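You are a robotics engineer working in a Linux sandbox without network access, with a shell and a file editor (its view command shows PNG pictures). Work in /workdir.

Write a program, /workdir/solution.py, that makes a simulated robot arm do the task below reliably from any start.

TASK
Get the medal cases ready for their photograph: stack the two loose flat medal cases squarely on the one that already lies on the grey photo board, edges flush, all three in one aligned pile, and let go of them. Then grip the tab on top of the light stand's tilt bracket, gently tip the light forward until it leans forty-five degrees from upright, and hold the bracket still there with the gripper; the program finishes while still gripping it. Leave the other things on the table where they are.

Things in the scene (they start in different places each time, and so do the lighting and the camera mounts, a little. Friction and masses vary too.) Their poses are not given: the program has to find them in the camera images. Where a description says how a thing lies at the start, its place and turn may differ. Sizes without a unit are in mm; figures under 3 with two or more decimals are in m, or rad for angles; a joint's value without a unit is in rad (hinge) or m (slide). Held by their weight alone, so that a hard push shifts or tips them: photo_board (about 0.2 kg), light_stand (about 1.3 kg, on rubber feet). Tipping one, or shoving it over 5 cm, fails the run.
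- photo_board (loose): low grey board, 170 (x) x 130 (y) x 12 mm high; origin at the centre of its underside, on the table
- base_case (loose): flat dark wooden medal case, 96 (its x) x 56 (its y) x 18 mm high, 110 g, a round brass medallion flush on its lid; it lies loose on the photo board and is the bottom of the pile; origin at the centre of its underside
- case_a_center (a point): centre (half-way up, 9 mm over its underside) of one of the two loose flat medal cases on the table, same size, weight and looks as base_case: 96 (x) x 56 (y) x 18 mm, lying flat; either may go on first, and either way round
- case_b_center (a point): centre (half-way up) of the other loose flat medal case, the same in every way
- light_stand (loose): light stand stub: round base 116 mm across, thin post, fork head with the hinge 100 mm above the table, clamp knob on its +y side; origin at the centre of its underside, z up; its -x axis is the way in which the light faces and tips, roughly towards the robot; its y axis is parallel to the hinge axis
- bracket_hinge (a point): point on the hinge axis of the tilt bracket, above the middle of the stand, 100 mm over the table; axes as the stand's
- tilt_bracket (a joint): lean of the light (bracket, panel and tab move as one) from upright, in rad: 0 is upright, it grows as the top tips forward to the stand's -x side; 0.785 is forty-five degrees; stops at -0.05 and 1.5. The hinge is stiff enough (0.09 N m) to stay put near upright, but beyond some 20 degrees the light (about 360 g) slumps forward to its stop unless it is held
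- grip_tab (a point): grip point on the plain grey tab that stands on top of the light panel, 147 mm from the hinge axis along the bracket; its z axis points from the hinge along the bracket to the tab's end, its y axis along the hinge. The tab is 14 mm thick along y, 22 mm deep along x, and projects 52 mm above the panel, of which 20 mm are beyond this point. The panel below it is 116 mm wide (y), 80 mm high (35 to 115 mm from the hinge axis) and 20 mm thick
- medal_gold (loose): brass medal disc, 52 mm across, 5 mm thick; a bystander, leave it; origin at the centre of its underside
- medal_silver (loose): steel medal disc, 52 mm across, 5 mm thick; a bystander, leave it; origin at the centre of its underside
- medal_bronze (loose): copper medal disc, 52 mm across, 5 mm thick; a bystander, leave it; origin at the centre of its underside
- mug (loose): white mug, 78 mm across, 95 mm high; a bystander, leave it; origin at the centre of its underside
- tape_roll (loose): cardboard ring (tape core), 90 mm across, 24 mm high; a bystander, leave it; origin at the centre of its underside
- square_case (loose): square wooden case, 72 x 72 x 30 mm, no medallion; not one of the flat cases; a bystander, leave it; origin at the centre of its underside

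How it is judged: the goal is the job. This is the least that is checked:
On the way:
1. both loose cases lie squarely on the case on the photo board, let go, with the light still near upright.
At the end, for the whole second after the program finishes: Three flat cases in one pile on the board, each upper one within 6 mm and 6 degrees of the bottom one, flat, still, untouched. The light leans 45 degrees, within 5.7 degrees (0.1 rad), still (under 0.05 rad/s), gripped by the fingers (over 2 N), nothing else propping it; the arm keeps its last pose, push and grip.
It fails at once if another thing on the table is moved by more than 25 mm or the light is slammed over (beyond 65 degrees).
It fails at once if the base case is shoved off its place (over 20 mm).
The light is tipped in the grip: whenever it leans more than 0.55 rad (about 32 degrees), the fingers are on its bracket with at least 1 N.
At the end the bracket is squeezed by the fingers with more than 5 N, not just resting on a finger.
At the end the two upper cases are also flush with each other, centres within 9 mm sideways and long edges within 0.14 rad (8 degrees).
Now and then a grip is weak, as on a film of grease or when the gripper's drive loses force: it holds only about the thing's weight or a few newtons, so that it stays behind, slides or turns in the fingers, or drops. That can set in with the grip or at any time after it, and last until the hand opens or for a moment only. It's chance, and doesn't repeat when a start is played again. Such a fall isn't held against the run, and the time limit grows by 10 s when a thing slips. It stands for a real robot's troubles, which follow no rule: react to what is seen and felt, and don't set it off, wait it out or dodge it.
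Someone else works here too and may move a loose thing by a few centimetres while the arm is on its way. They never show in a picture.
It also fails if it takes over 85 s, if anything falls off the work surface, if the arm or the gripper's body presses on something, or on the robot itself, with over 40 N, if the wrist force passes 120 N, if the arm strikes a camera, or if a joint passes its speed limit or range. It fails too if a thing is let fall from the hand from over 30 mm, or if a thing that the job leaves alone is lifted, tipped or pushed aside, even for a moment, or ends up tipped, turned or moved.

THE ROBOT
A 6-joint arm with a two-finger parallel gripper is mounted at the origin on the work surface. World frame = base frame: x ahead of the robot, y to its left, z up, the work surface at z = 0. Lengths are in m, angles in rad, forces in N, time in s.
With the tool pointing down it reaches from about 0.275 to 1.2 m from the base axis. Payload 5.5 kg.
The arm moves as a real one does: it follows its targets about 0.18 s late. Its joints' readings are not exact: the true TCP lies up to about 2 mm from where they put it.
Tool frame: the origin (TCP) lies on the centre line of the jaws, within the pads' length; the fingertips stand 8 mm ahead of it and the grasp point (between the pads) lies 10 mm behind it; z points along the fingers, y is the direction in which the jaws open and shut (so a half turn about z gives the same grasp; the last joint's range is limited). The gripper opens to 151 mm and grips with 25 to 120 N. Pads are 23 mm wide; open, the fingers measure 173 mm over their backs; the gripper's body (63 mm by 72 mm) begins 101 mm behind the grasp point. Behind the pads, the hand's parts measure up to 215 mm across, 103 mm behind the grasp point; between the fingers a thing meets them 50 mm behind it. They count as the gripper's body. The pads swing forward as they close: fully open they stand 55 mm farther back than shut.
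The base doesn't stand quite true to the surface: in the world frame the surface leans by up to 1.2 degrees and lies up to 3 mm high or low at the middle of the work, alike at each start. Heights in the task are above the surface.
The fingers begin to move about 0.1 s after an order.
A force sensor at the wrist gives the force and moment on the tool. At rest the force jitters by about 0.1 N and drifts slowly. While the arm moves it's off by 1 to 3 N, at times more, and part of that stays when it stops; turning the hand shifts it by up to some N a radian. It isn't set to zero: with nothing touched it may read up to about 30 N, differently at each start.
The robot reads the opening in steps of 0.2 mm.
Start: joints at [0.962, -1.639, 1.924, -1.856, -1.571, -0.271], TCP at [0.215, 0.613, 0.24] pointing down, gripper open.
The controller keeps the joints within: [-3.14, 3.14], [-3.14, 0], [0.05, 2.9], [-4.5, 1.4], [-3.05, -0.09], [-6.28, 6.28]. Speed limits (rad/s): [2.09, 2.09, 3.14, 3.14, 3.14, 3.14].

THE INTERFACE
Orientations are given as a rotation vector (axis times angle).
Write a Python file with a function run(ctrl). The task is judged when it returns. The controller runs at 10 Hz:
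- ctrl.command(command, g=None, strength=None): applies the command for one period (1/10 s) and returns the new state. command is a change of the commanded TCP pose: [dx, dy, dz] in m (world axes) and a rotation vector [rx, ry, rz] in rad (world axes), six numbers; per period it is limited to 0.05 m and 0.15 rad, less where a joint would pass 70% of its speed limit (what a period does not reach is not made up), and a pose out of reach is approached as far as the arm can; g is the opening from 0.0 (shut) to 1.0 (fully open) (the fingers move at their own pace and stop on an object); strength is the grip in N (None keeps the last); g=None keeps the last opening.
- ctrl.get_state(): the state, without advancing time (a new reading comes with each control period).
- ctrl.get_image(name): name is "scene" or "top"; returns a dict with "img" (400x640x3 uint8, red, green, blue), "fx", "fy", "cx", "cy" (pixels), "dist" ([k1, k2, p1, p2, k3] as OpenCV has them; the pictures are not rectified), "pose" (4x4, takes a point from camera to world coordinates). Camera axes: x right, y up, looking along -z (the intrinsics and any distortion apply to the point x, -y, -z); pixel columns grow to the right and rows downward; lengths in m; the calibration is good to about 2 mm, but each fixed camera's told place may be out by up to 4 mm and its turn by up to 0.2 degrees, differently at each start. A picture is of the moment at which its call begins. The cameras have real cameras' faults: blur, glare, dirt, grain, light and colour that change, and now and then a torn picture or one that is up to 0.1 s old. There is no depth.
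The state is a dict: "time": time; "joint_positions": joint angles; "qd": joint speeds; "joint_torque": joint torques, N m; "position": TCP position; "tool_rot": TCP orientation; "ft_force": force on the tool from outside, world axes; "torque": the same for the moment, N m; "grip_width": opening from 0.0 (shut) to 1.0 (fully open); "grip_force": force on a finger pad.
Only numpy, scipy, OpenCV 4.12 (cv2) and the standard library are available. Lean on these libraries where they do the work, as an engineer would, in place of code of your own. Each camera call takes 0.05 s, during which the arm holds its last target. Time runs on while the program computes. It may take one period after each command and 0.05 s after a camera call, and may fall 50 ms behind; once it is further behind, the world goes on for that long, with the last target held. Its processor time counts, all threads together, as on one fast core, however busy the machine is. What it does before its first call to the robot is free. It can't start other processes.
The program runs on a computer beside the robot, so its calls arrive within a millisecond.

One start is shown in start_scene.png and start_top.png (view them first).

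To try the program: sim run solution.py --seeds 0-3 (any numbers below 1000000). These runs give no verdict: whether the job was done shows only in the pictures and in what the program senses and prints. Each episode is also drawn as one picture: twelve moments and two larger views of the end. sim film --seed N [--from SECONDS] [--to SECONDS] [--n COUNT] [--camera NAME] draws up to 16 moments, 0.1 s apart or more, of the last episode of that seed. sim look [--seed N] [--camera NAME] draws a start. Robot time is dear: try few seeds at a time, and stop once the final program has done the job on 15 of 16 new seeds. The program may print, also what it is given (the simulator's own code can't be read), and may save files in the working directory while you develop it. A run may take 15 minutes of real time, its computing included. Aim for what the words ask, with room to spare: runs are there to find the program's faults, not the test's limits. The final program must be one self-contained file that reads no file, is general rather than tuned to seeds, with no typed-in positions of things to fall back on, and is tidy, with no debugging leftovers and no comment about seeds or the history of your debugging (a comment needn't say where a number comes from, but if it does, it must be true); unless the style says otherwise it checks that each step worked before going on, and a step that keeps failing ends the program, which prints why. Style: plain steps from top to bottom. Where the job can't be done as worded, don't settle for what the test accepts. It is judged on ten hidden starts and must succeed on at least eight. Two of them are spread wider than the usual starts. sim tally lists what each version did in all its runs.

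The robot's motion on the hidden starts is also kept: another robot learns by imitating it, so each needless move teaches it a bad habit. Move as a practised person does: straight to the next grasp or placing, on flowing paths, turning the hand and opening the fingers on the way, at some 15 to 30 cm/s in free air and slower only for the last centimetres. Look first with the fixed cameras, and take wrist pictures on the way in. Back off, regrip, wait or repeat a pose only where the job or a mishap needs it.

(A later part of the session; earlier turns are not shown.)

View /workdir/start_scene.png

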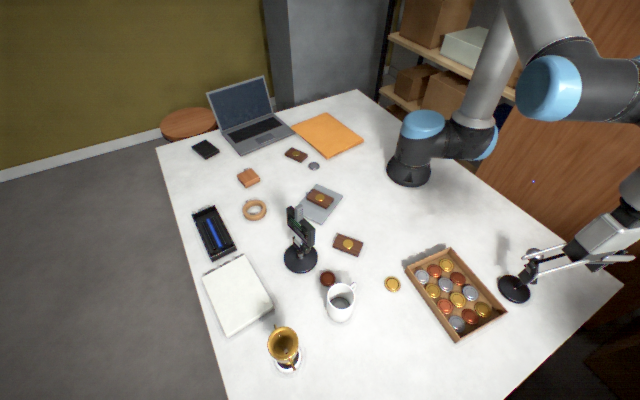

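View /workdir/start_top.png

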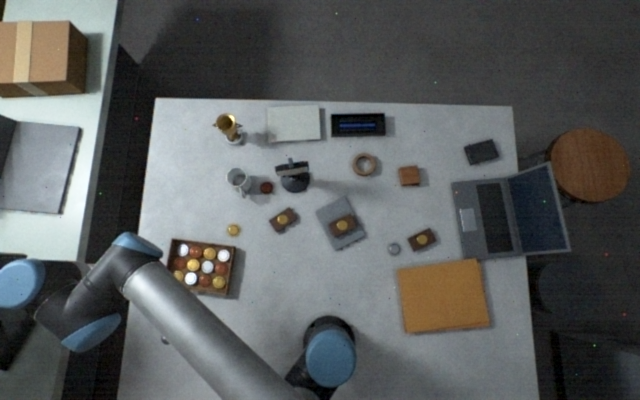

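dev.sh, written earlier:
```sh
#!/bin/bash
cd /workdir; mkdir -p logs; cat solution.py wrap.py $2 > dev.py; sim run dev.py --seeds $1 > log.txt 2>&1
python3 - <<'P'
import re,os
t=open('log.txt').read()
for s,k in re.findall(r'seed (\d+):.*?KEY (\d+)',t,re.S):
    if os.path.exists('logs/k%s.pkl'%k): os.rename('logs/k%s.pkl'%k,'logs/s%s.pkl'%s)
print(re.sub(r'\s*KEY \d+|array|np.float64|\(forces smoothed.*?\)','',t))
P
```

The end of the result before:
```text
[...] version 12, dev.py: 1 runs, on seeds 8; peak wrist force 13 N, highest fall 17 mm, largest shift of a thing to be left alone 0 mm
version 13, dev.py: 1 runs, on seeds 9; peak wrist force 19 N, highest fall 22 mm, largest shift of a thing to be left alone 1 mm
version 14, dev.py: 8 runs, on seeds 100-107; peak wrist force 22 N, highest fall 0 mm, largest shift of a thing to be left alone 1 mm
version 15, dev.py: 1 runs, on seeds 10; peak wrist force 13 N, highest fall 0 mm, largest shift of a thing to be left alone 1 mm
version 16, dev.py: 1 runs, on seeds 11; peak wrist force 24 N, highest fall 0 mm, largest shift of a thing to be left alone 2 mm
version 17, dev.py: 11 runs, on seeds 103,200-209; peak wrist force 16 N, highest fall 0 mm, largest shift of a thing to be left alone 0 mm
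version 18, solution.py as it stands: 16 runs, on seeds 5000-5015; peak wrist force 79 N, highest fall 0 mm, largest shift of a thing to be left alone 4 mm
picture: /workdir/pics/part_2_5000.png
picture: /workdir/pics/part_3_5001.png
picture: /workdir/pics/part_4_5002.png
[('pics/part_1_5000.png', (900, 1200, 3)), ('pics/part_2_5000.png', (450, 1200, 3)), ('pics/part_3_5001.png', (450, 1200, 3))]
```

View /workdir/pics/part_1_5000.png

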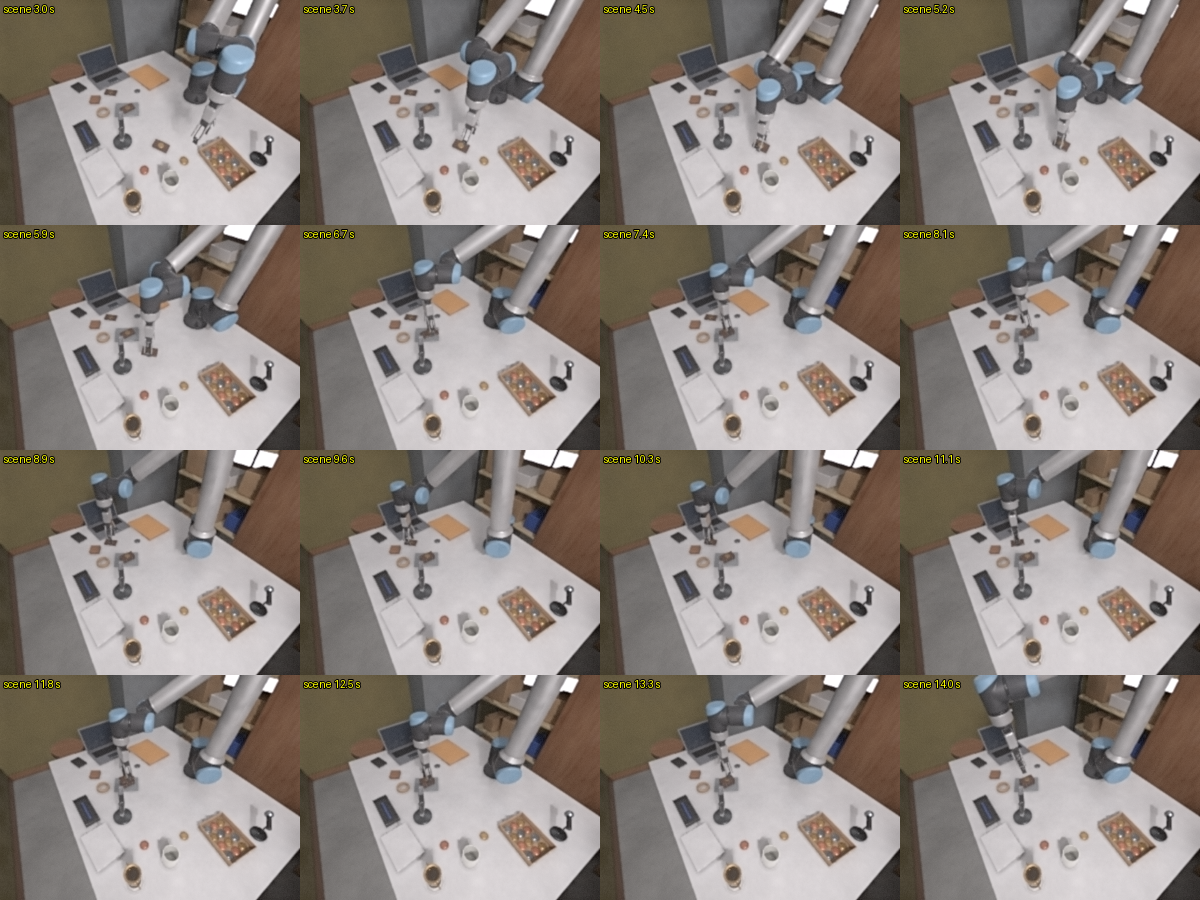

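```bash
cd /workdir; python3 - <<'E'
import cv2,numpy as np
o=[];Z=[]
for s in range(5000,5016):
    import glob
    im=cv2.imread(sorted(glob.glob('pics/part_*_%d.png'%s),key=lambda f:int(f.split('_')[1]))[-1]);a,b=im[:,:600],im[:,600:]
    if s==5000: Z=[cv2.resize(x[185:260,330:405],None,fx=6,fy=6,interpolation=cv2.INTER_CUBIC) for x in (a,b)]
    d=cv2.absdiff(cv2.GaussianBlur(a,(0,0),.8),cv2.GaussianBlur(b,(0,0),.8))[130:300,170:470];d=cv2.resize(cv2.convertScaleAbs(d,alpha=3),(450,255));cv2.putText(d,str(s),(5,20),0,.6,(0,0,255),2);o.append(d)
Z+= [cv2.resize(cv2.imread('pics/film_84_5000.png')[860:920,825:885],(450,450),interpolation=cv2.INTER_CUBIC),Z[0]*0]
cv2.imwrite('pics/b.png',np.vstack([np.hstack(Z)]+[np.hstack(o[i:i+4]) for i in range(0,16,4)]))
E
./dev.sh 5000; python3 tr.py 11 10.8 12.9 | awk '{print $1,$(NF-2),$NF}' | tr '\n' ';'
```

View /workdir/pics/b.png

```text
seed 5000: ran (20.72 s, 1.32 s of it while the program computed)
  peaks : {'wrist_N': 9.11, 'joint_speed': 0.45}; upsets: ['case_a was moved 32 mm at 3.0 s']
  printed:
    stand [ 0.6674  0.0579 -0.3741  0.1293] mug [0.5854 0.4099] cases [([ 0.5181, -0.1573,  0.0154]), ([ 0.5441, -0.3949,  2.3935]), ([0.4683, 0.1932, 2.0567])]
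       3.42 scene RUMOUR [0.4682 0.1932 2.0562 0.018 ] [ 0.0249  0.0201 -0.001   0.    ] 1.0 0.99
       3.58 scene MOVED [0.4682 0.1932 2.0562 0.018 ] [ 0.025   0.0201 -0.0018  0.    ] 1.0 0.99
    0.0 4.92 arrived pile err [0. 0. 0.] 20 open 76 seen 0.04
    5.22 7.83 arrived pile err [0. 0. 0.] 25 open 55 seen 0.04
       touch True 0.3 F 9.2
    8.53 10.62 arrived pile err [-1.7  0.3 -0.4] 3 open 76 seen 0.04
    10.93 13.03 arrived pile err [-1.6  0.4 -0.5] 7 open 55 seen 0.05
       touch True 0.8 F 8.1
    13.62 16.32 arrived pile err [ 0.7  0.7 -0. ] 5 open 54 seen inf
    done: the cases are stacked and the light is held at 45 degrees
    end 19.43 [ 0.6673  0.0576 -0.383   0.7747] 0.7 0.96 grip 24.7 13.2
seed 5000 drawn, picture: /workdir/pics/film_85_5000.png
1 run

10.85 55.1 27.5;10.95 55.1 26.7;11.05 55.1 26.7;11.15 55.1 26.7;11.25 55.1 26.7;11.40 55.6 8.7;11.50 54.6 33.1;11.60 54.6 33.1;11.75 54.6 33.2;11.85 54.6 33.2;11.95 54.6 33.2;12.10 54.6 33.2;12.20 54.6 33.2;12.30 54.6 33.2;12.40 54.6 33.2;12.50 54.6 33.2;12.60 54.6 33.2;12.70 54.6 35.6;12.80 54.6 35.4;12.90 54.6 33.7;
```

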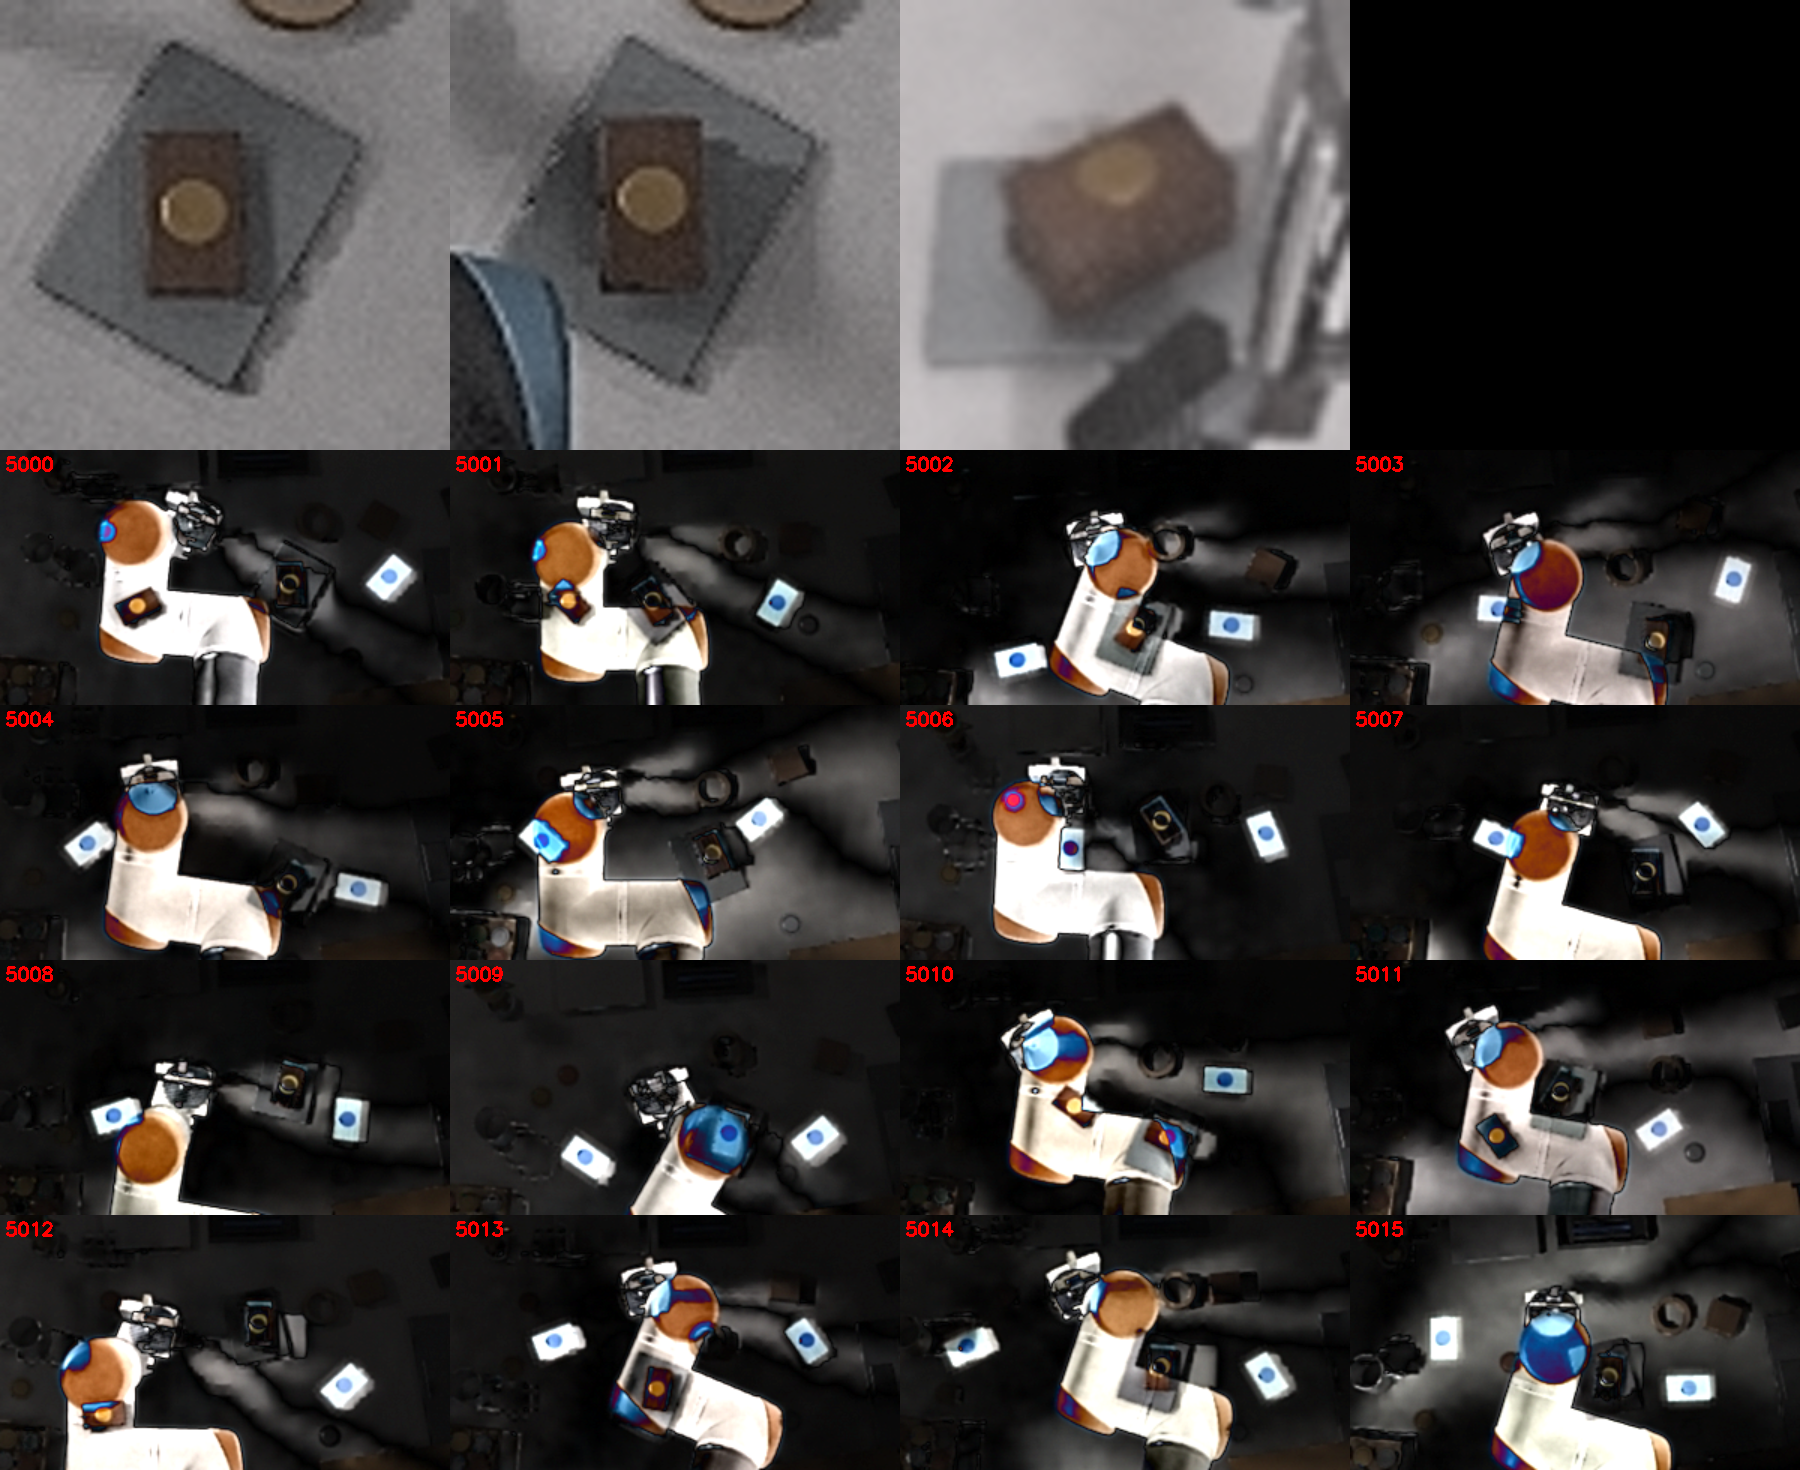

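```bash
cd /workdir; python3 - <<'E'
exec(open('ed.py').read())
rep('''        self.forces = [self.state["ft_force"]] * 6
''','''        self.forces = [self.state["ft_force"]] * 6
        self.grip_faltered = False
''')
rep('''        self.forces = self.forces[1:] + [self.state["ft_force"]]
''','''        self.forces = self.forces[1:] + [self.state["ft_force"]]
        self.grip_faltered |= not self.grips_firmly
''')
rep('''                if fits and self.grips_firmly:
''','''                if fits and self.grips_firmly:
                    self.grip_faltered = False
''')
rep('''        self.pile, self.loose = [], []
''','''        self.pile, self.loose = [], []
        self.pile_knocked = False
''')
rep('''    table.loose.remove(case)
    robot.held''','''    def crawl():
        """A case that has slid down in the fingers meets the pile early."""
        return GRIP_DEPTH if robot.grip_faltered else 0.003

    if table.pile_knocked:      # a hard touch drags the whole pile along, and only its top can be seen
        table.pile[0].pose[:2] = table.pile[-1].pose[:2]
    table.loose.remove(case)
    robot.held''')
rep('''        outcome = travel(robot, table, goal, lambda: robot.state["grip_force"] < 0.2 or dropped(), table.pile[-1],
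                         lead_in=0.02, crawl=lambda: 0 if robot.grips_firmly else GRIP_DEPTH)
''','''        outcome = travel(robot, table, goal, lambda: robot.state["grip_force"] < 0.2 or dropped(),
                         table.pile[-1], lead_in=0.02, crawl=crawl)
''')
rep('''    robot.held = None
    if dropped''','''    robot.held = None
    table.pile_knocked = np.ptp(robot.forces, axis=0)[2] > 30
    if dropped''')
save()
E
cat > hook_s.py <<'E'
_cg = case_grip
def case_grip(pose, w, a):
    p, r = _cg(pose, w, a)
    if 't' in ST and ST['r'].held is None and len(ST['t'].pile) == 1 and pose[3] < .02: p = p + UP * .010
    return p, r
_pp = put_on_pile
def put_on_pile(robot, table, *a):
    if DIP and len(table.pile) == 1: robot.grip_faltered = True
    _pp(robot, table, *a); print('   knocked', table.pile_knocked)
E
for d in 1 0; do (echo "DIP=$d"; cat hook_s.py) > hook.py; ./dev.sh 5000 hook.py | grep -v -e RUM -e MOVED; python3 t5.py 5000; cp pics/a.png pics/a$d.png; done; sim tally | tail -3; python3 -c "
import cv2,numpy as np
cv2.imwrite('pics/a.png',np.hstack([cv2.imread('pics/a%d.png'%d)[:,:784] for d in (1,0)]))"
```

View /workdir/pics/a.png

```text
seed 5000: ran (20.68 s, 1.13 s of it while the program computed)
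  peaks : {'wrist_N': 26.69, 'joint_speed': 0.45}; upsets: ['case_a was moved 32 mm at 2.8 s']
  printed:
    stand [ 0.6674  0.0579 -0.3741  0.1293] mug [0.5854 0.4099] cases [([ 0.5181, -0.1573,  0.0154]), ([ 0.5441, -0.3949,  2.3935]), ([0.4683, 0.1932, 2.0567])]
    0.0 4.53 arrived pile err [0. 0. 0.] 20 open 76 seen 0.04
    4.83 8.08 touched pile err [0. 0. 0.] 24 open 54 seen 0.15
       knocked False
    8.28 10.38 arrived pile err [-1.2 -0.1 -0.3] 3 open 76 seen 0.04
    10.68 12.98 arrived pile err [-1.2 -0.  -0.1] 7 open 55 seen 0.05
       touch True 0.8 F 8.2
       knocked False
    13.58 16.28 arrived pile err [ 0.6  0.7 -0.4] 5 open 54 seen inf
    done: the cases are stacked and the light is held at 45 degrees
    end 19.38 [ 0.6673  0.0576 -0.3838  0.7752] 0.69 0.95 grip 24.7 13.2
seed 5000 drawn, picture: /workdir/pics/film_86_5000.png
1 run

5000 top [0.5 1.2 0.7] 0.91 0.74 | 5000 scene [ 0.4  0.4 -0.4] 0.89 0.97 | 
seed 5000: ran (20.05 s, 1.1 s of it while the program computed)
  peaks : {'wrist_N': 51.4, 'joint_speed': 0.45}; upsets: ['case_a was moved 32 mm at 2.8 s']
  printed:
    stand [ 0.6674  0.0579 -0.3741  0.1293] mug [0.5854 0.4099] cases [([ 0.5181, -0.1573,  0.0154]), ([ 0.5441, -0.3949,  2.3935]), ([0.4683, 0.1932, 2.0567])]
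    0.0 4.6 arrived pile err [0. 0. 0.] 20 open 76 seen 0.05
    4.9 7.45 touched pile err [0. 0. 0.] 24 open 54 seen 0.15
       knocked True
    7.65 9.75 arrived pile err [-0.4 -0.4 -0.8] 3 open 76 seen 0.04
    10.05 12.35 arrived pile err [ 0.   0.1 -0.9] 6 open 55 seen 0.05
       touch True 0.9 F 7.8
       knocked False
    12.95 15.65 arrived pile err [ 0.6  0.8 -0.2] 5 open 54 seen inf
    done: the cases are stacked and the light is held at 45 degrees
    end 18.75 [ 0.6672  0.0577 -0.3832  0.7738] 0.7 0.97 grip 24.7 13.2
seed 5000 drawn, picture: /workdir/pics/film_87_5000.png
1 run

5000 top [0.4 1.  1. ] 0.91 0.72 | 5000 scene [0.9 0.5 0.3] 0.89 0.92 | 
version 20, dev.py: 1 runs, on seeds 5000; peak wrist force 27 N, highest fall 0 mm, largest shift of a thing to be left alone 1 mm
version 21, dev.py: 1 runs, on seeds 5000; peak wrist force 51 N, highest fall 0 mm, largest shift of a thing to be left alone 3 mm
The program as it stands hasn't run.
```

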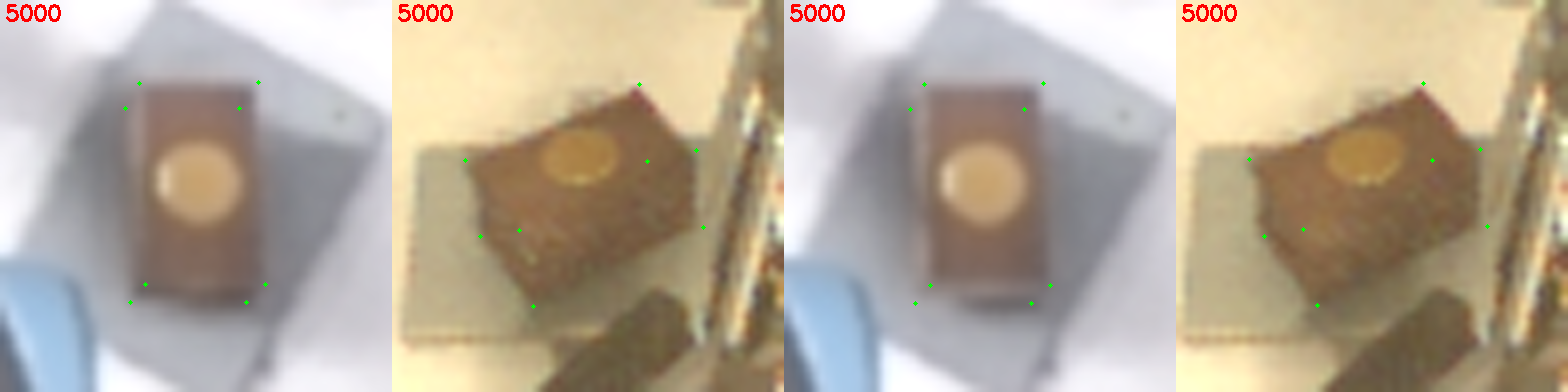

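```bash
cd /workdir && awk 'length>120' solution.py; python3 -m py_compile solution.py; wc -l solution.py; cat solution.py
```

```text
1020 solution.py
"""Stack two medal cases on a third, then tip the light to 45 degrees and hold it.

Things are found by fitting the outlines of simple 3D shapes to edges in the two
fixed cameras, whose poses are first corrected against the robot's own foot.
The job itself is in run(), at the end of the file.
"""
import itertools

import cv2
import numpy as np
from scipy.interpolate import BPoly
from scipy.optimize import least_squares
from scipy.spatial.transform import Rotation

cv2.setNumThreads(1)

# The cell: the work surface is z = a + b x + c y, as touched with the fingertips.
SURFACE = (-0.0005, 0.0014, -0.012)
WORK_X, WORK_Y = (0.24, 0.80), (-0.56, 0.56)
TCP_OFFSET = np.array([-0.001, 0.001, 0.0])    # from where the joints put the TCP to where the cameras see it
PERIOD = 0.1

# The things.
CASE = np.array([0.096, 0.056, 0.018])
BOARD_HEIGHT = 0.012
HINGE_HEIGHT = 0.100
TAB_RADIUS = 0.147
TAB_THICKNESS = 0.014
MUG_RADIUS, MUG_HEIGHT, MUG_HANDLE = 0.039, 0.095, 0.026
GOAL_LEAN = np.pi / 4
SAFE_LEAN = 0.15            # the light stays put by itself at this lean

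# The hand and its motion.
FULL_OPENING = 0.151
FINGER_LINK = 0.080
GRIP = 25.0
PAD_SQUASH = 0.001          # a firm grip reads this much narrower than the thing
JAW_ROOM = 0.020            # opening beyond the width of what is to be gripped
GRIP_DEPTH = 0.0135         # fingertips below the lid of a gripped case
FINAL_PITCH = 0.25          # lean of the hand when the light is at its goal
SPEED, CRAWL_SPEED, ACCELERATION, TURN_RATE = 0.30, 0.012, 0.7, 1.3
TIP_RATE = 0.45
CLEARANCE = 0.035
FLUSH = 0.004               # a case further off than this is placed again

UP = np.array([0.0, 0.0, 1.0])
DOWNWARD = np.diag([1.0, -1.0, -1.0])
LEVEL = Rotation.from_rotvec([SURFACE[2], -SURFACE[1], 0]).as_matrix()


class Failure(Exception):
    """A step of the job could not be done."""


# ---------------------------------------------------------------- geometry

def turn(axis, angle):
    c, s = np.cos(angle), np.sin(angle)
    return np.array({"x": [[1, 0, 0], [0, c, -s], [0, s, c]],
                     "y": [[c, 0, s], [0, 1, 0], [-s, 0, c]],
                     "z": [[c, -s, 0], [s, c, 0], [0, 0, 1]]}[axis])


def turn_between(a, b):
    return Rotation.from_matrix(b @ a.T).as_rotvec()


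def turned(rot, rotvec):
    return Rotation.from_rotvec(rotvec).as_matrix() @ rot


def limited(vector, length):
    return vector * min(1.0, length / (np.linalg.norm(vector) + 1e-12))


def surface_z(x, y):
    return SURFACE[0] + SURFACE[1] * x + SURFACE[2] * y


def above_table(x, y, height):
    return np.array([x, y, surface_z(x, y)]) + LEVEL[:, 2] * height


CUBE = np.array(list(itertools.product((-0.5, 0.5), (-0.5, 0.5), (0, 1))))
CIRCLE = np.array([turn("z", a)[:, 0] for a in np.arange(32) * np.pi / 16])
BALL = np.array([v / np.linalg.norm(v) for v in itertools.product((-1, 0, 1), repeat=3) if any(v)])
CUBE_GRID = np.array([np.prod(1 - abs(CUBE - p), axis=1) for p in itertools.product(
    (-0.5, 0, 0.5), (-0.5, 0, 0.5), (0, 1 / 3, 2 / 3, 1))])


def box(size, x=0.0, y=0.0, z=0.0):
    """Corners of a box, given the centre of its underside."""
    return CUBE * size + [x, y, z]


def cylinder(radius, bottom, top):
    return np.vstack([CIRCLE * radius + UP * bottom, CIRCLE * radius + UP * top])


def distance_to_box(points, corners):
    outside = np.maximum(corners.min(0) - points, points - corners.max(0))
    return np.linalg.norm(np.maximum(outside, 0), axis=-1) + np.minimum(outside.max(-1), 0)


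def distance_to_cylinder(points, centre, radius, height):
    side = np.linalg.norm(points[..., :2] - centre[:2], axis=-1) - radius
    over = points[..., 2] - height
    return np.hypot(np.maximum(side, 0), np.maximum(over, 0)) + np.minimum(np.maximum(side, over), 0)


# ------------------------------------------------------------------ shapes
# A shape is a list of (vertices, kind): a DARK convex solid, a BRIGHT flat patch,
# or a BLANK solid that has no outline of its own but spoils those that it overlaps.

DARK, BRIGHT, BLANK = 1, -1, 0
PANEL = box([0.019, 0.1135, 0.0775], x=-0.0048, z=0.0375)    # as it shows in the pictures
PANEL_FACE = box([0, 0.105, 0.078], x=-0.016, z=0.036)[[0, 1, 3, 2]]
TAB = box([0.022, TAB_THICKNESS, 0.052], z=0.115)
MEDALLION = CIRCLE * 0.018 - UP * 0.0015    # it shows a little lower than the lid


def case_frame(pose):
    """Centre of the lid and axes, from (x, y, yaw, lid height, pitch, roll)."""
    x, y, yaw, height, pitch, roll = pose
    return above_table(x, y, height), LEVEL @ turn("z", yaw) @ turn("y", pitch) @ turn("x", roll)


def bracket_frame(pose):
    """Hinge point and axes of the bracket, from the stand's (x, y, yaw, lean)."""
    x, y, yaw, lean = pose
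    return above_table(x, y, HINGE_HEIGHT), LEVEL @ turn("z", yaw) @ turn("y", -lean)


def case_shape(pose):
    lid, axes = case_frame(pose)
    return [(box(CASE, z=-CASE[2]) @ axes.T + lid, DARK), (MEDALLION @ axes.T + lid, BRIGHT)]


def stand_base_shape(pose):
    return [(cylinder(0.058, 0, 0.011) @ LEVEL.T + above_table(pose[0], pose[1], 0), DARK)]


def stand_shape(pose):
    hinge, axes = bracket_frame(pose)
    fork = box([0.03, 0.06, 0.07], z=-0.03) @ turn("z", pose[2]).T + hinge
    light = [(PANEL, DARK), (TAB, DARK), (PANEL_FACE, BRIGHT)]
    return stand_base_shape(pose) + [(fork, BLANK)] + [(v @ axes.T + hinge, k) for v, k in light]


def mug_rim_shape(pose):
    return [(CIRCLE * (MUG_RADIUS - 0.003) + above_table(*pose, MUG_HEIGHT), DARK)]


def robot_foot_shape(_):
    return [(cylinder(0.095, 0, 0.021), DARK), (cylinder(0.08, 0.09, 0.25), BLANK)]


def vertices(shape):
    return np.vstack([v for v, _ in shape])


def fingertip_reach(opening):
    """How far the fingertips stand ahead of the TCP."""
    return 0.008 - FINGER_LINK + np.sqrt(FINGER_LINK ** 2 - opening ** 2 / 4)


def hand_solids(opening, held=None):
    """Boxes and wedges that enclose the hand and what it holds, in the tool frame."""
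    tip, half = fingertip_reach(opening), opening / 2
    solids = [box([0.064, 0.076, 0.13], z=-0.23), box([0.08, 0.08, 0.05], z=-0.275)]
    for side in (-1, 1):
        root = box([0.04, 0.032, 0], y=side * 0.016, z=-0.135)
        knuckle = box([0.04, 0.032, 0], y=side * (half + 0.016), z=tip - 0.06)
        pad_top = box([0.024, 0.012, 0], y=side * (half + 0.006), z=tip - 0.035)
        for back, front in ((root, knuckle), (knuckle, pad_top), (pad_top, pad_top + UP * 0.035)):
            solids.append(np.where(CUBE[:, 2:] == 0, back, front))
    return solids if held is None else solids + [held]


def arm_solids(joints):
    """Capsules that enclose the arm's links, in the world frame."""
    links = [(0.1807, 0, 1), (0, -0.6127, 0), (0, -0.5716, 0), (0.174, 0, 1), (0.12, 0, -1), (0.1166, 0, 0)]
    origin, axes, o, z = np.zeros(3), turn("z", np.pi), [], []
    for angle, (along, across, twist) in zip(joints, links):
        axes = axes @ turn("z", angle)
        origin = origin + axes @ [across, 0, along]
        axes = axes @ turn("x", twist * np.pi / 2)
        o.append(origin)
        z.append(axes[:, 2])
    capsules = [(o[0], o[0] + 0.2 * z[0], 0.10), (o[0] + 0.176 * z[0], o[1] + 0.176 * z[0], 0.075),
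                (o[1] + 0.03 * z[0], o[1] + 0.19 * z[0], 0.085), (o[1] + 0.04 * z[0], o[2] + 0.04 * z[0], 0.06),
                (o[2] + 0.02 * z[0], o[3], 0.065), (o[3] - 0.02 * z[3], o[4], 0.065),
                (o[4] - 0.02 * z[4], o[5], 0.06)]
    return [np.vstack([a + BALL * r, b + BALL * r]) for a, b, r in capsules]


# ------------------------------------------------------------------ vision

# Expected size of a camera's errors: place, turn, and shift of dark-bright edges in pixels.
CAMERA_SLACK = np.array([0.002] * 3 + [0.0018] * 3 + [0.3])
# Two mixes of red, green and blue: plain grey, and one in which wood is darker than a shadow.
COLOUR_MIXES = np.float32([[0.4, 0.45, 0.15], [-0.5, 0.8, 0.7]])


def sample(image, pixels):
    return cv2.remap(image, pixels.astype(np.float32), None, cv2.INTER_CUBIC, borderMode=cv2.BORDER_REPLICATE)


def masked(mask, pixels):
    u, v = np.clip(np.round(pixels).astype(int), 0, np.array(mask.shape[::-1]) - 1).T
    return mask[v, u] > 0


class View:
    """The picture of one camera, with its corrected pose and a mask of what is hidden."""

    def __init__(self, shots, correction):
        self.shot = shots[0]
        mixed = [cv2.transform(s["img"].astype(np.float32), COLOUR_MIXES) for s in shots]
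        self.image = cv2.GaussianBlur(np.median(mixed, axis=0) if len(mixed) > 1 else mixed[0], (0, 0), 0.6)
        self.grey = cv2.extractChannel(self.image, 0)
        gx, gy = (cv2.Sobel(self.grey, cv2.CV_32F, *order, scale=1 / 8) for order in ((1, 0), (0, 1)))
        contrast = cv2.dilate(cv2.magnitude(gx, gy), np.ones((5, 5))) + 2
        self.gradient = cv2.merge([gx / contrast, gy / contrast])
        self.hidden = np.zeros(self.grey.shape, np.uint8)
        self.correct(correction)

    def correct(self, correction):
        self.correction = correction
        self.eye = self.shot["pose"][:3, 3] + correction[:3]
        self.axes = turned(self.shot["pose"][:3, :3], correction[3:6]) @ DOWNWARD

    def project(self, points):
        shot, local = self.shot, (points - self.eye) @ self.axes
        xy = np.clip(local[..., :2] / np.maximum(local[..., 2:], 0.01), -2, 2)
        r2 = (xy ** 2).sum(-1, keepdims=True)
        k1, k2, _, _, k3 = shot["dist"]
        return xy * (1 + r2 * (k1 + r2 * (k2 + r2 * k3))) * [shot["fx"], shot["fy"]] + [shot["cx"], shot["cy"]]

    def brightness(self, points):
        return sample(self.grey, self.project(points)[None])

    def mask_of(self, solids):
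        mask = np.zeros(self.grey.shape, np.uint8)
        for solid in solids:
            hull = cv2.convexHull(np.round(self.project(solid)).astype(np.int32))
            cv2.fillConvexPoly(mask, hull, 1)
            cv2.polylines(mask, [hull], True, 1, 2)
        return mask

    def hide(self, solids):
        self.hidden |= self.mask_of(solids)
        self.gradient[self.hidden > 0] = 0

    def outline(self, shape):
        """Points along a shape's outline: their vertex weights, pixels, dark-to-bright normals and parts."""
        corners = self.project(vertices(shape))
        starts = np.cumsum([0] + [len(v) for v, _ in shape])
        weights, normals, parts, solids = [], [], [], []
        for part, (v, kind) in enumerate(shape):
            if kind == BRIGHT and np.cross(v[1] - v[0], v[2] - v[1]) @ (self.eye - v[0]) < 0:
                continue
            own = corners[starts[part]:starts[part + 1]].astype(np.float32)
            a = starts[part] + cv2.convexHull(own, returnPoints=False).ravel()
            b = np.roll(a, -1)
            sides = corners[b] - corners[a]
            lengths = np.linalg.norm(sides, axis=1) + 1e-9
            outward = sides[:, ::-1] * [1, -1] / lengths[:, None]
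            if kind != BRIGHT:
                solids.append((part, outward, (outward * corners[a]).sum(1)))
            if kind != BLANK:
                run_up = np.r_[0, np.cumsum(lengths)]
                along = np.arange(0.5, run_up[-1], 1.2)
                side = np.searchsorted(run_up, along) - 1
                share = (along - run_up[side]) / lengths[side]
                keep = (np.minimum(share, 1 - share) * lengths[side] > 1) | (len(v) > len(CUBE))
                side, share, unit = side[keep], share[keep, None], np.eye(len(corners))
                weights.append(unit[a[side]] * (1 - share) + unit[b[side]] * share)
                normals.append(outward[side] * kind)
                parts.append(np.full(len(side), part))
        weights, normals, parts = np.vstack(weights), np.vstack(normals), np.concatenate(parts)
        pixels = self.project(weights @ vertices(shape))
        bright = np.array([kind == BRIGHT for _, kind in shape])[parts]
        keep = np.all([bright | (parts == part) | ((pixels @ outward.T - offsets).max(1) > 1)
                       for part, outward, offsets in solids], axis=0)
        return weights[keep], pixels[keep], normals[keep], parts[keep]

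    def match(self, shape, anchor, places):
        """How well the edges agree with the shape when its anchor is moved to each place of a grid."""
        _, pixels, normals, parts = self.outline(shape)
        weight = 1 / (np.bincount(parts)[parts] + 10)
        corner = np.floor(pixels.min(0))
        u, v = np.round(pixels - corner).astype(int).T
        template = np.zeros((v.max() + 1, u.max() + 1, 2), np.float32)
        np.add.at(template, (v, u), normals * (weight / weight.sum())[:, None])
        shifts = self.project(places) - self.project(anchor)
        low, high = np.floor(shifts.min((0, 1))) - 2, np.ceil(shifts.max((0, 1))) + 3
        size = (high - low + template.shape[1::-1]).astype(int)
        window = cv2.warpAffine(self.gradient, np.c_[np.eye(2), -corner - low], size.tolist(), flags=cv2.INTER_NEAREST)
        return sample(cv2.matchTemplate(window, template, cv2.TM_CCORR), shifts - low)


class Edges:
    """The edges that one view shows within some pixels of a shape's outline."""

    def __init__(self, view, shape, reach):
        weights, pixels, normals, parts = view.outline(shape)
        mix = np.array([kind == DARK for _, kind in shape], int)[parts]
        offsets = np.arange(-reach - 0.5, reach + 0.6, 0.25)
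        profiles = sample(view.image, pixels[:, None] + offsets[:, None] * normals[:, None])
        profiles = profiles[np.arange(len(mix)), :, mix]
        slopes = profiles[:, 4:] - profiles[:, :-4]
        steepest = slopes.argmax(1)
        inner = np.clip(steepest, 1, slopes.shape[1] - 2)
        before, peak, after = (slopes[np.arange(len(inner)), inner + k] for k in (-1, 0, 1))
        offset = offsets[inner + 2] + 0.125 * (before - after) / np.minimum(before - 2 * peak + after, -1e-6)
        shown = ~masked(view.hidden, pixels)
        found = shown & (steepest == inner) & (peak > max(2, 0.2 * np.median(peak)))
        self.view, self.total, self.shown = view, len(pixels), shown.sum()
        self.weights, self.normals = weights[found], normals[found]
        self.pixels = (pixels + offset[:, None] * normals)[found]
        self.trust = np.sqrt(np.minimum(peak[found] / max(np.percentile(peak, 70), 2), 1))

    def misfit(self, points):
        gap = self.view.project(self.weights @ points) - self.pixels
        return (gap * self.normals).sum(1) + self.view.correction[6]


class Thing:
    """A shape at a pose; slack says how freely a fit may change each number of the pose."""

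    def __init__(self, shape_of, pose, slack):
        self.shape_of, self.pose, self.slack = shape_of, np.array(pose, float), np.array(slack, float)
        self.shown = 0.0        # share of the outline that was in view at the last fit
        self.support = 0.0      # share of that which lay on edges
        self.sightings = 0      # pictures on which the pose rests
        self.rumour = None      # a new pose, seen only once so far
< truncated lines 339-704 >
...   """Distance from the stand and the mug to the nearest of each set of points."""
        hinge, axes = bracket_frame(self.stand.pose)
        local = (points - hinge) @ axes
        return np.min([distance_to_box(local, PANEL), distance_to_box(local, TAB),
                       distance_to_cylinder(points, hinge, 0.058, 0.015),
                       distance_to_cylinder(points, hinge, 0.045, 0.135),
                       distance_to_cylinder(points, self.mug.pose, mug_radius, MUG_HEIGHT)], axis=0).min(-1)


# ------------------------------------------------------------------ motion

def hand_points(opening, held=None):
    return np.vstack([CUBE_GRID @ s for s in hand_solids(opening, held)])


def plan_path(robot, table, goal_pos, goal_rot, opening, lead_in):
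    """The shortest clear arc that leaves upwards and comes down on the goal.

    Returns closely spaced positions and, for each, the share of the hand's turn that is done.
    """
    start, twist = robot.goal_pos, turn_between(robot.goal_rot, goal_rot)
    low = start[2] < 0.09
    a = start + UP * (max(0.012, 0.035 - start[2]) if low else 0)
    b = goal_pos + UP * lead_in
    sideways = limited(np.cross(b - a, UP) * 10, 1.0)
    middle, hop = (a[2] + b[2]) / 2, min(0.04, np.linalg.norm((b - a)[:2]) / 2)
    arcs = []
    for rise, fall, bulge in itertools.product((0, 0.07, 0.16, 0.3), (0, 0.07, 0.16, 0.3),
                                               (0, 0.15, -0.15, 0.3, -0.3, 0.5, -0.5)):
        over_a = np.r_[a[:2], max(a[2] + hop * low, middle) + rise]
        over_b = np.r_[b[:2], max(b[2] + hop, middle) + fall]
        arcs.append([a, over_a, (over_a + over_b) / 2 + sideways * bulge, over_b, b])
    phase = np.linspace(0, 1, 121)
    arcs = BPoly(np.swapaxes(arcs, 0, 1)[:, None], [0, 1])(phase).swapaxes(0, 1)
    lengths = np.linalg.norm(np.diff(arcs, axis=1), axis=2).sum(1)
    share = phase ** 2 * (3 - 2 * phase)

    rots = Rotation.from_rotvec(share[::6, None] * twist).as_matrix() @ robot.goal_rot
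    hand = hand_points(opening, robot.held) @ rots.transpose(0, 2, 1)
    best, best_cost = None, np.inf
    for index in np.argsort(lengths):
        if lengths[index] > best_cost:
            break
        stops = arcs[index, ::6]
        room = table.clearance(hand + stops[:, None])
        wanted = np.minimum(CLEARANCE, np.minimum(room[0] + 0.2 * np.linalg.norm(stops - a, axis=1),
                                                  room[-1] + 0.2 * np.linalg.norm(stops - b, axis=1)))
        radii = np.linalg.norm(stops[:, :2], axis=1)
        cramped = max(0, min(0.33, radii[0], radii[-1]) - radii.min())
        cost = lengths[index] + 25 * (max(0, (wanted - room).max()) + cramped)
        if cost < best_cost:
            best, best_cost = arcs[index], cost
    path = np.vstack([np.linspace(start, a, 15)[:-1], best, np.linspace(b, goal_pos, 40)[1:]])
    share = np.r_[np.zeros(14), share, np.ones(39)]
    moving = np.r_[True, np.linalg.norm(np.diff(path, axis=0), axis=1) > 1e-7]
    return path[moving], share[moving]


def speed_limits(path, along, angles):
    """The fastest speed at each point of a path, for its bends and the hand's turn."""
    heading = np.gradient(path, along, axis=0)
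    bend = np.linalg.norm(np.gradient(heading, along, axis=0), axis=1)
    limits = np.min([np.full(len(path), SPEED), np.maximum(np.sqrt(1.2 / (bend + 1e-6)), 0.08),
                     TURN_RATE / (np.gradient(angles, along) + 1e-6)], axis=0)
    for i in reversed(range(len(path) - 1)):
        limits[i] = min(limits[i], np.sqrt(limits[i + 1] ** 2 + 2 * ACCELERATION * (along[i + 1] - along[i])))
    return limits


def travel(robot, table, goal_of, give_up, subject=None, opening=None, lead_in=0.03, crawl=lambda: 0):
    """Take the hand to goal_of(), which follows the subject as the cameras see it on the way.

    The last lead_in metres go straight down, the last crawl() metres slowly enough to stop at a touch.
    Returns "arrived", "touched" when the hand meets something, or "gave up".
    """
    start_rot, (goal_pos, goal_rot) = robot.goal_rot, goal_of()
    twist = turn_between(start_rot, goal_rot)
    path, share = plan_path(robot, table, goal_pos, goal_rot, opening or robot.opening, lead_in)
    along = np.r_[0, np.cumsum(np.linalg.norm(np.diff(path, axis=0), axis=1))]
    limits = speed_limits(path, along, share * np.linalg.norm(twist))
    done, speed, detour = 0.0, 0.0, np.zeros(6)
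    for period in range(150):
        pos, rot = goal_of()
        behind = np.r_[pos - goal_pos, turn_between(goal_rot, rot)] - detour
        detour += np.r_[limited(behind[:3] * 0.5, 0.01), limited(behind[3:] * 0.5, 0.05)]
        unsettled = np.linalg.norm(behind[:3]) > 0.003 or np.linalg.norm(behind[3:]) > 0.05
        halt = along[-1] - lead_in if unsettled or (subject and subject.rumour is not None) else np.inf
        for _ in range(5):
            speed = min(speed + ACCELERATION * PERIOD / 5, np.interp(done, along, limits),
                        CRAWL_SPEED + 4 * max(along[-1] - crawl() - done, 0), 5 * max(halt - done, 0))
            done = min(done + speed * PERIOD / 5, along[-1])
        left, part = along[-1] - done, np.interp(done, along, share)
        clear_of_start = done > 0.06 or robot.pos[2] > 0.1
        robot.command(np.array([np.interp(done, along, column) for column in path.T]) + part * detour[:3],
                      turned(turned(start_rot, part * twist), part * detour[3:]),
                      opening if clear_of_start else None)
        if left < lead_in + 0.02 and robot.jolt[2] > 6:
            robot.ease_off()
            return "touched"
        if done > 0.05 and period > 6 and np.linalg.norm(robot.jolt) > 25:
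            robot.command(robot.pos)
            raise Failure("the hand ran into something")
        if give_up():
            robot.brake()
            return "gave up"
        if left == 0:
            return "arrived"
        if subject and done > 0.03 and left > 0.012 and (period % 3 == 0 or table.in_doubt()):
            table.glance(subject)
    raise Failure("the hand could not settle on its goal")


# --------------------------------------------------------------- the steps

def nearest_half_turn(robot, rot):
    """No turn or a half turn about the fingers gives the same grip; return the one that is nearer."""
    def cost(angle):
        twist = turn_between(robot.goal_rot, rot @ turn("z", angle))
        winds_up_wrist = abs(robot.state["joint_positions"][5] - twist[2]) > 4.2
        return winds_up_wrist, np.linalg.norm(twist)

    return min((0.0, np.pi), key=cost)


def case_grip(pose, width, angle):
    """TCP pose that holds a case, with the hand turned by angle from the case's own axes."""
    lid, axes = case_frame(pose)
    return lid + axes[:, 2] * (fingertip_reach(width) - GRIP_DEPTH), axes @ DOWNWARD @ turn("z", angle)


def choose_grip(robot, table, case):
    """Grip across the case, unless the mug or the stand leaves more room for a grip along it."""
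    def room(width, angle):
        grips = [case_grip(pose, width, angle) for pose in (case.pose, table.next_place())]
        points = np.vstack([hand_points(width + JAW_ROOM) @ rot.T + pos for pos, rot in grips])
        return min(table.clearance(points, MUG_RADIUS), table.clearance(points) + 0.01, 0.012)

    width, angle = (CASE[0], np.pi / 2) if room(CASE[0], np.pi / 2) > room(CASE[1], 0) + 0.005 else (CASE[1], 0)
    return width, angle + nearest_half_turn(robot, case_grip(case.pose, width, angle)[1])


def look_for(robot, table, case):
    """Find a case that got away, drawing the arm out of the cameras' way as far as needed."""
    spot, rot = CIRCLE * 0.09 + above_table(*robot.pos[:2], CASE[2]), robot.goal_rot

    def spot_in_view():
        arm = robot.solids()
        return not any(masked(view.mask_of(arm), view.project(spot)).any() for view in table.views.values())

    for far_enough in (spot_in_view, lambda: False):
        travel(robot, table, lambda: (robot.home, rot), far_enough)
        if table.find_stray(case):
            return
    raise Failure("lost sight of a case")


def pick_up(robot, table, case, width, angle):
    """Go to the case and grip it. Returns whether it is in the fingers."""
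    def goal():
        return case_grip(case.pose, width, angle)

    def crawl():
        return GRIP_DEPTH if np.any(case.pose[4:]) or case.seen_from > 0.16 else 0

    outcome = travel(robot, table, goal, table.pile_is_askew, case, width + JAW_ROOM, crawl=crawl)
    if outcome == "gave up":
        return False
    low_enough = outcome == "arrived" or robot.pos[2] < goal()[0][2] + 0.006
    if low_enough and robot.grip(width):
        return True
    print("missed the case")
    look_for(robot, table, case)
    return False


def touch_down(robot):
    """Lower the held case the last millimetres. Returns whether it came to rest on something."""
    for _ in range(16):
        robot.command(robot.goal_pos - UP * 0.0005)
        if robot.jolt[2] > 2.5:
            robot.ease_off()
            return True
    return False


def put_on_pile(robot, table, case, width, angle):
    """Carry the gripped case to the pile, set it down and let go; if it slips out, find it again."""
    def goal():
        pos, rot = case_grip(table.next_place(), width, angle)
        return pos + UP * 0.0015, rot

    def dropped():
        return robot.opening < width - 0.006

    def crawl():
        """A case that has slid down in the fingers meets the pile early."""
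        return GRIP_DEPTH if robot.grip_faltered else 0.003

    if table.pile_knocked:      # a hard touch drags the whole pile along, and only its top can be seen
        table.pile[0].pose[:2] = table.pile[-1].pose[:2]
    table.loose.remove(case)
    robot.held = (case.solids()[0] - robot.pos) @ robot.rot
    angle += nearest_half_turn(robot, goal()[1])
    for _ in range(3):
        outcome = travel(robot, table, goal, lambda: robot.state["grip_force"] < 0.2 or dropped(),
                         table.pile[-1], lead_in=0.02, crawl=crawl)
        if outcome != "gave up" or dropped():
            break
    resting = outcome == "touched" or (outcome == "arrived" and touch_down(robot))
    robot.held = None
    table.pile_knocked = np.ptp(robot.forces, axis=0)[2] > 30
    if dropped():
        print("the case slipped from the fingers")
        robot.open(width + JAW_ROOM)
        table.loose.append(case)
        if not table.still_lies_there(case):
            look_for(robot, table, case)
    elif resting:
        robot.open(width + JAW_ROOM)
        table.add_to_pile()
    else:
        raise Failure("the held case would not come to rest on the pile")


def stack_cases(robot, table):
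    """Put the loose cases on the pile, the highest or nearest first; one that isn't flush is placed again."""
    for _ in range(9):
        if table.pile_is_askew():
            print("the top case is not flush")
            table.loose.append(table.pile.pop())
        if not table.loose:
            return
        case = min(table.loose, key=lambda c: (-c.pose[3], np.linalg.norm(c.pose[:2] - robot.pos[:2])))
        width, angle = choose_grip(robot, table, case)
        if pick_up(robot, table, case, width, angle):
            put_on_pile(robot, table, case, width, angle)
    raise Failure("the cases would not stack")


def tab_grip(stand_pose, angle):
    """TCP pose that holds the tab. The hand leans back from the bracket, so it ends up near vertical."""
    hinge, axes = bracket_frame(stand_pose)
    rot = axes @ turn("y", GOAL_LEAN - FINAL_PITCH) @ DOWNWARD @ turn("z", angle)
    return hinge + axes[:, 2] * TAB_RADIUS + rot[:, 2] * 0.010, rot


def reach_for_tab(robot, table):
    """Bring the open fingers about the tab. Returns False if they don't get there or the pile needs mending."""
    angle = nearest_half_turn(robot, tab_grip(table.stand.pose, 0)[1])
    if np.linalg.norm(tab_grip(table.stand.pose, angle)[0] - robot.pos) < 0.005:
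        return True
    return travel(robot, table, lambda: tab_grip(table.stand.pose, angle), table.pile_is_askew,
                  table.stand, TAB_THICKNESS + 2 * JAW_ROOM, lead_in=0.04) == "arrived"


def swing_light(robot, table, lean, unloaded, give_up):
    """Swing the gripped tab about the hinge to a lean, yielding to forces that would shift the stand."""
    pose = table.stand.pose
    angle = nearest_half_turn(robot, tab_grip(pose, 0)[1])
    give, rate = robot.goal_pos - tab_grip(pose, angle)[0], 0.0
    while abs(lean - pose[3]) > 1e-6 and not give_up():
        rate = min(rate + 0.1, TIP_RATE, 3.5 * abs(lean - pose[3]) + 0.03)
        pose[3] += np.clip(lean - pose[3], -rate * PERIOD, rate * PERIOD)
        axes = bracket_frame(pose)[1]
        load = (robot.forces[-1] - unloaded) @ axes * [0, 1, 1]
        give += axes @ limited(np.sign(load) * np.maximum(abs(load) - 2.5, 0) * 0.00004, 0.001)
        pos, rot = tab_grip(pose, angle)
        robot.command(pos + give, rot)


def tip_light(robot, table):
    """Grip the tab and tip the light until the cameras show it at its goal.

    Returns False, with the light standing and the fingers open, if the tab has to be gripped afresh.
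    """
    robot.command()
    unloaded = robot.forces[-1]
    if not robot.grip(TAB_THICKNESS):
        print("missed the tab")
        table.survey_stand([table.look_past_arm(name) for name in CAMERAS])
        return False
    for _ in range(6):
        swing_light(robot, table, GOAL_LEAN, unloaded, give_up=lambda: not robot.grips_firmly)
        if robot.grips_firmly:
            for _ in range(4):
                robot.command()
            table.stand.pose[3] = table.measure_lean()
            robot.command()
            if robot.grips_firmly and abs(table.stand.pose[3] - GOAL_LEAN) < 0.05:
                return True
        if not robot.grips_firmly:
            print("the grip on the tab is weak")
            upright = min(table.stand.pose[3], SAFE_LEAN)
            swing_light(robot, table, upright, unloaded, give_up=lambda: robot.grips_firmly)
        if not robot.grips_firmly:
            robot.command()
            robot.open(TAB_THICKNESS + 2 * JAW_ROOM)
            table.stand.pose[3] = table.measure_lean()
            return False
    raise Failure("the light does not follow the hand to its goal")


def run(ctrl):
    robot = Robot(ctrl)
    table = Table(robot)
    try:
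        if not any(table.survey() for _ in range(3)):
            raise Failure("could not find the three cases and the light stand")
        for _ in range(5):
            stack_cases(robot, table)
            if not reach_for_tab(robot, table):
                continue
            if tip_light(robot, table):
                print("done: the cases are stacked and the light is held at 45 degrees")
                return
        raise Failure("could not finish the pile and get a good hold of the light")
    except Failure as failure:
        print("stopped:", failure)
```

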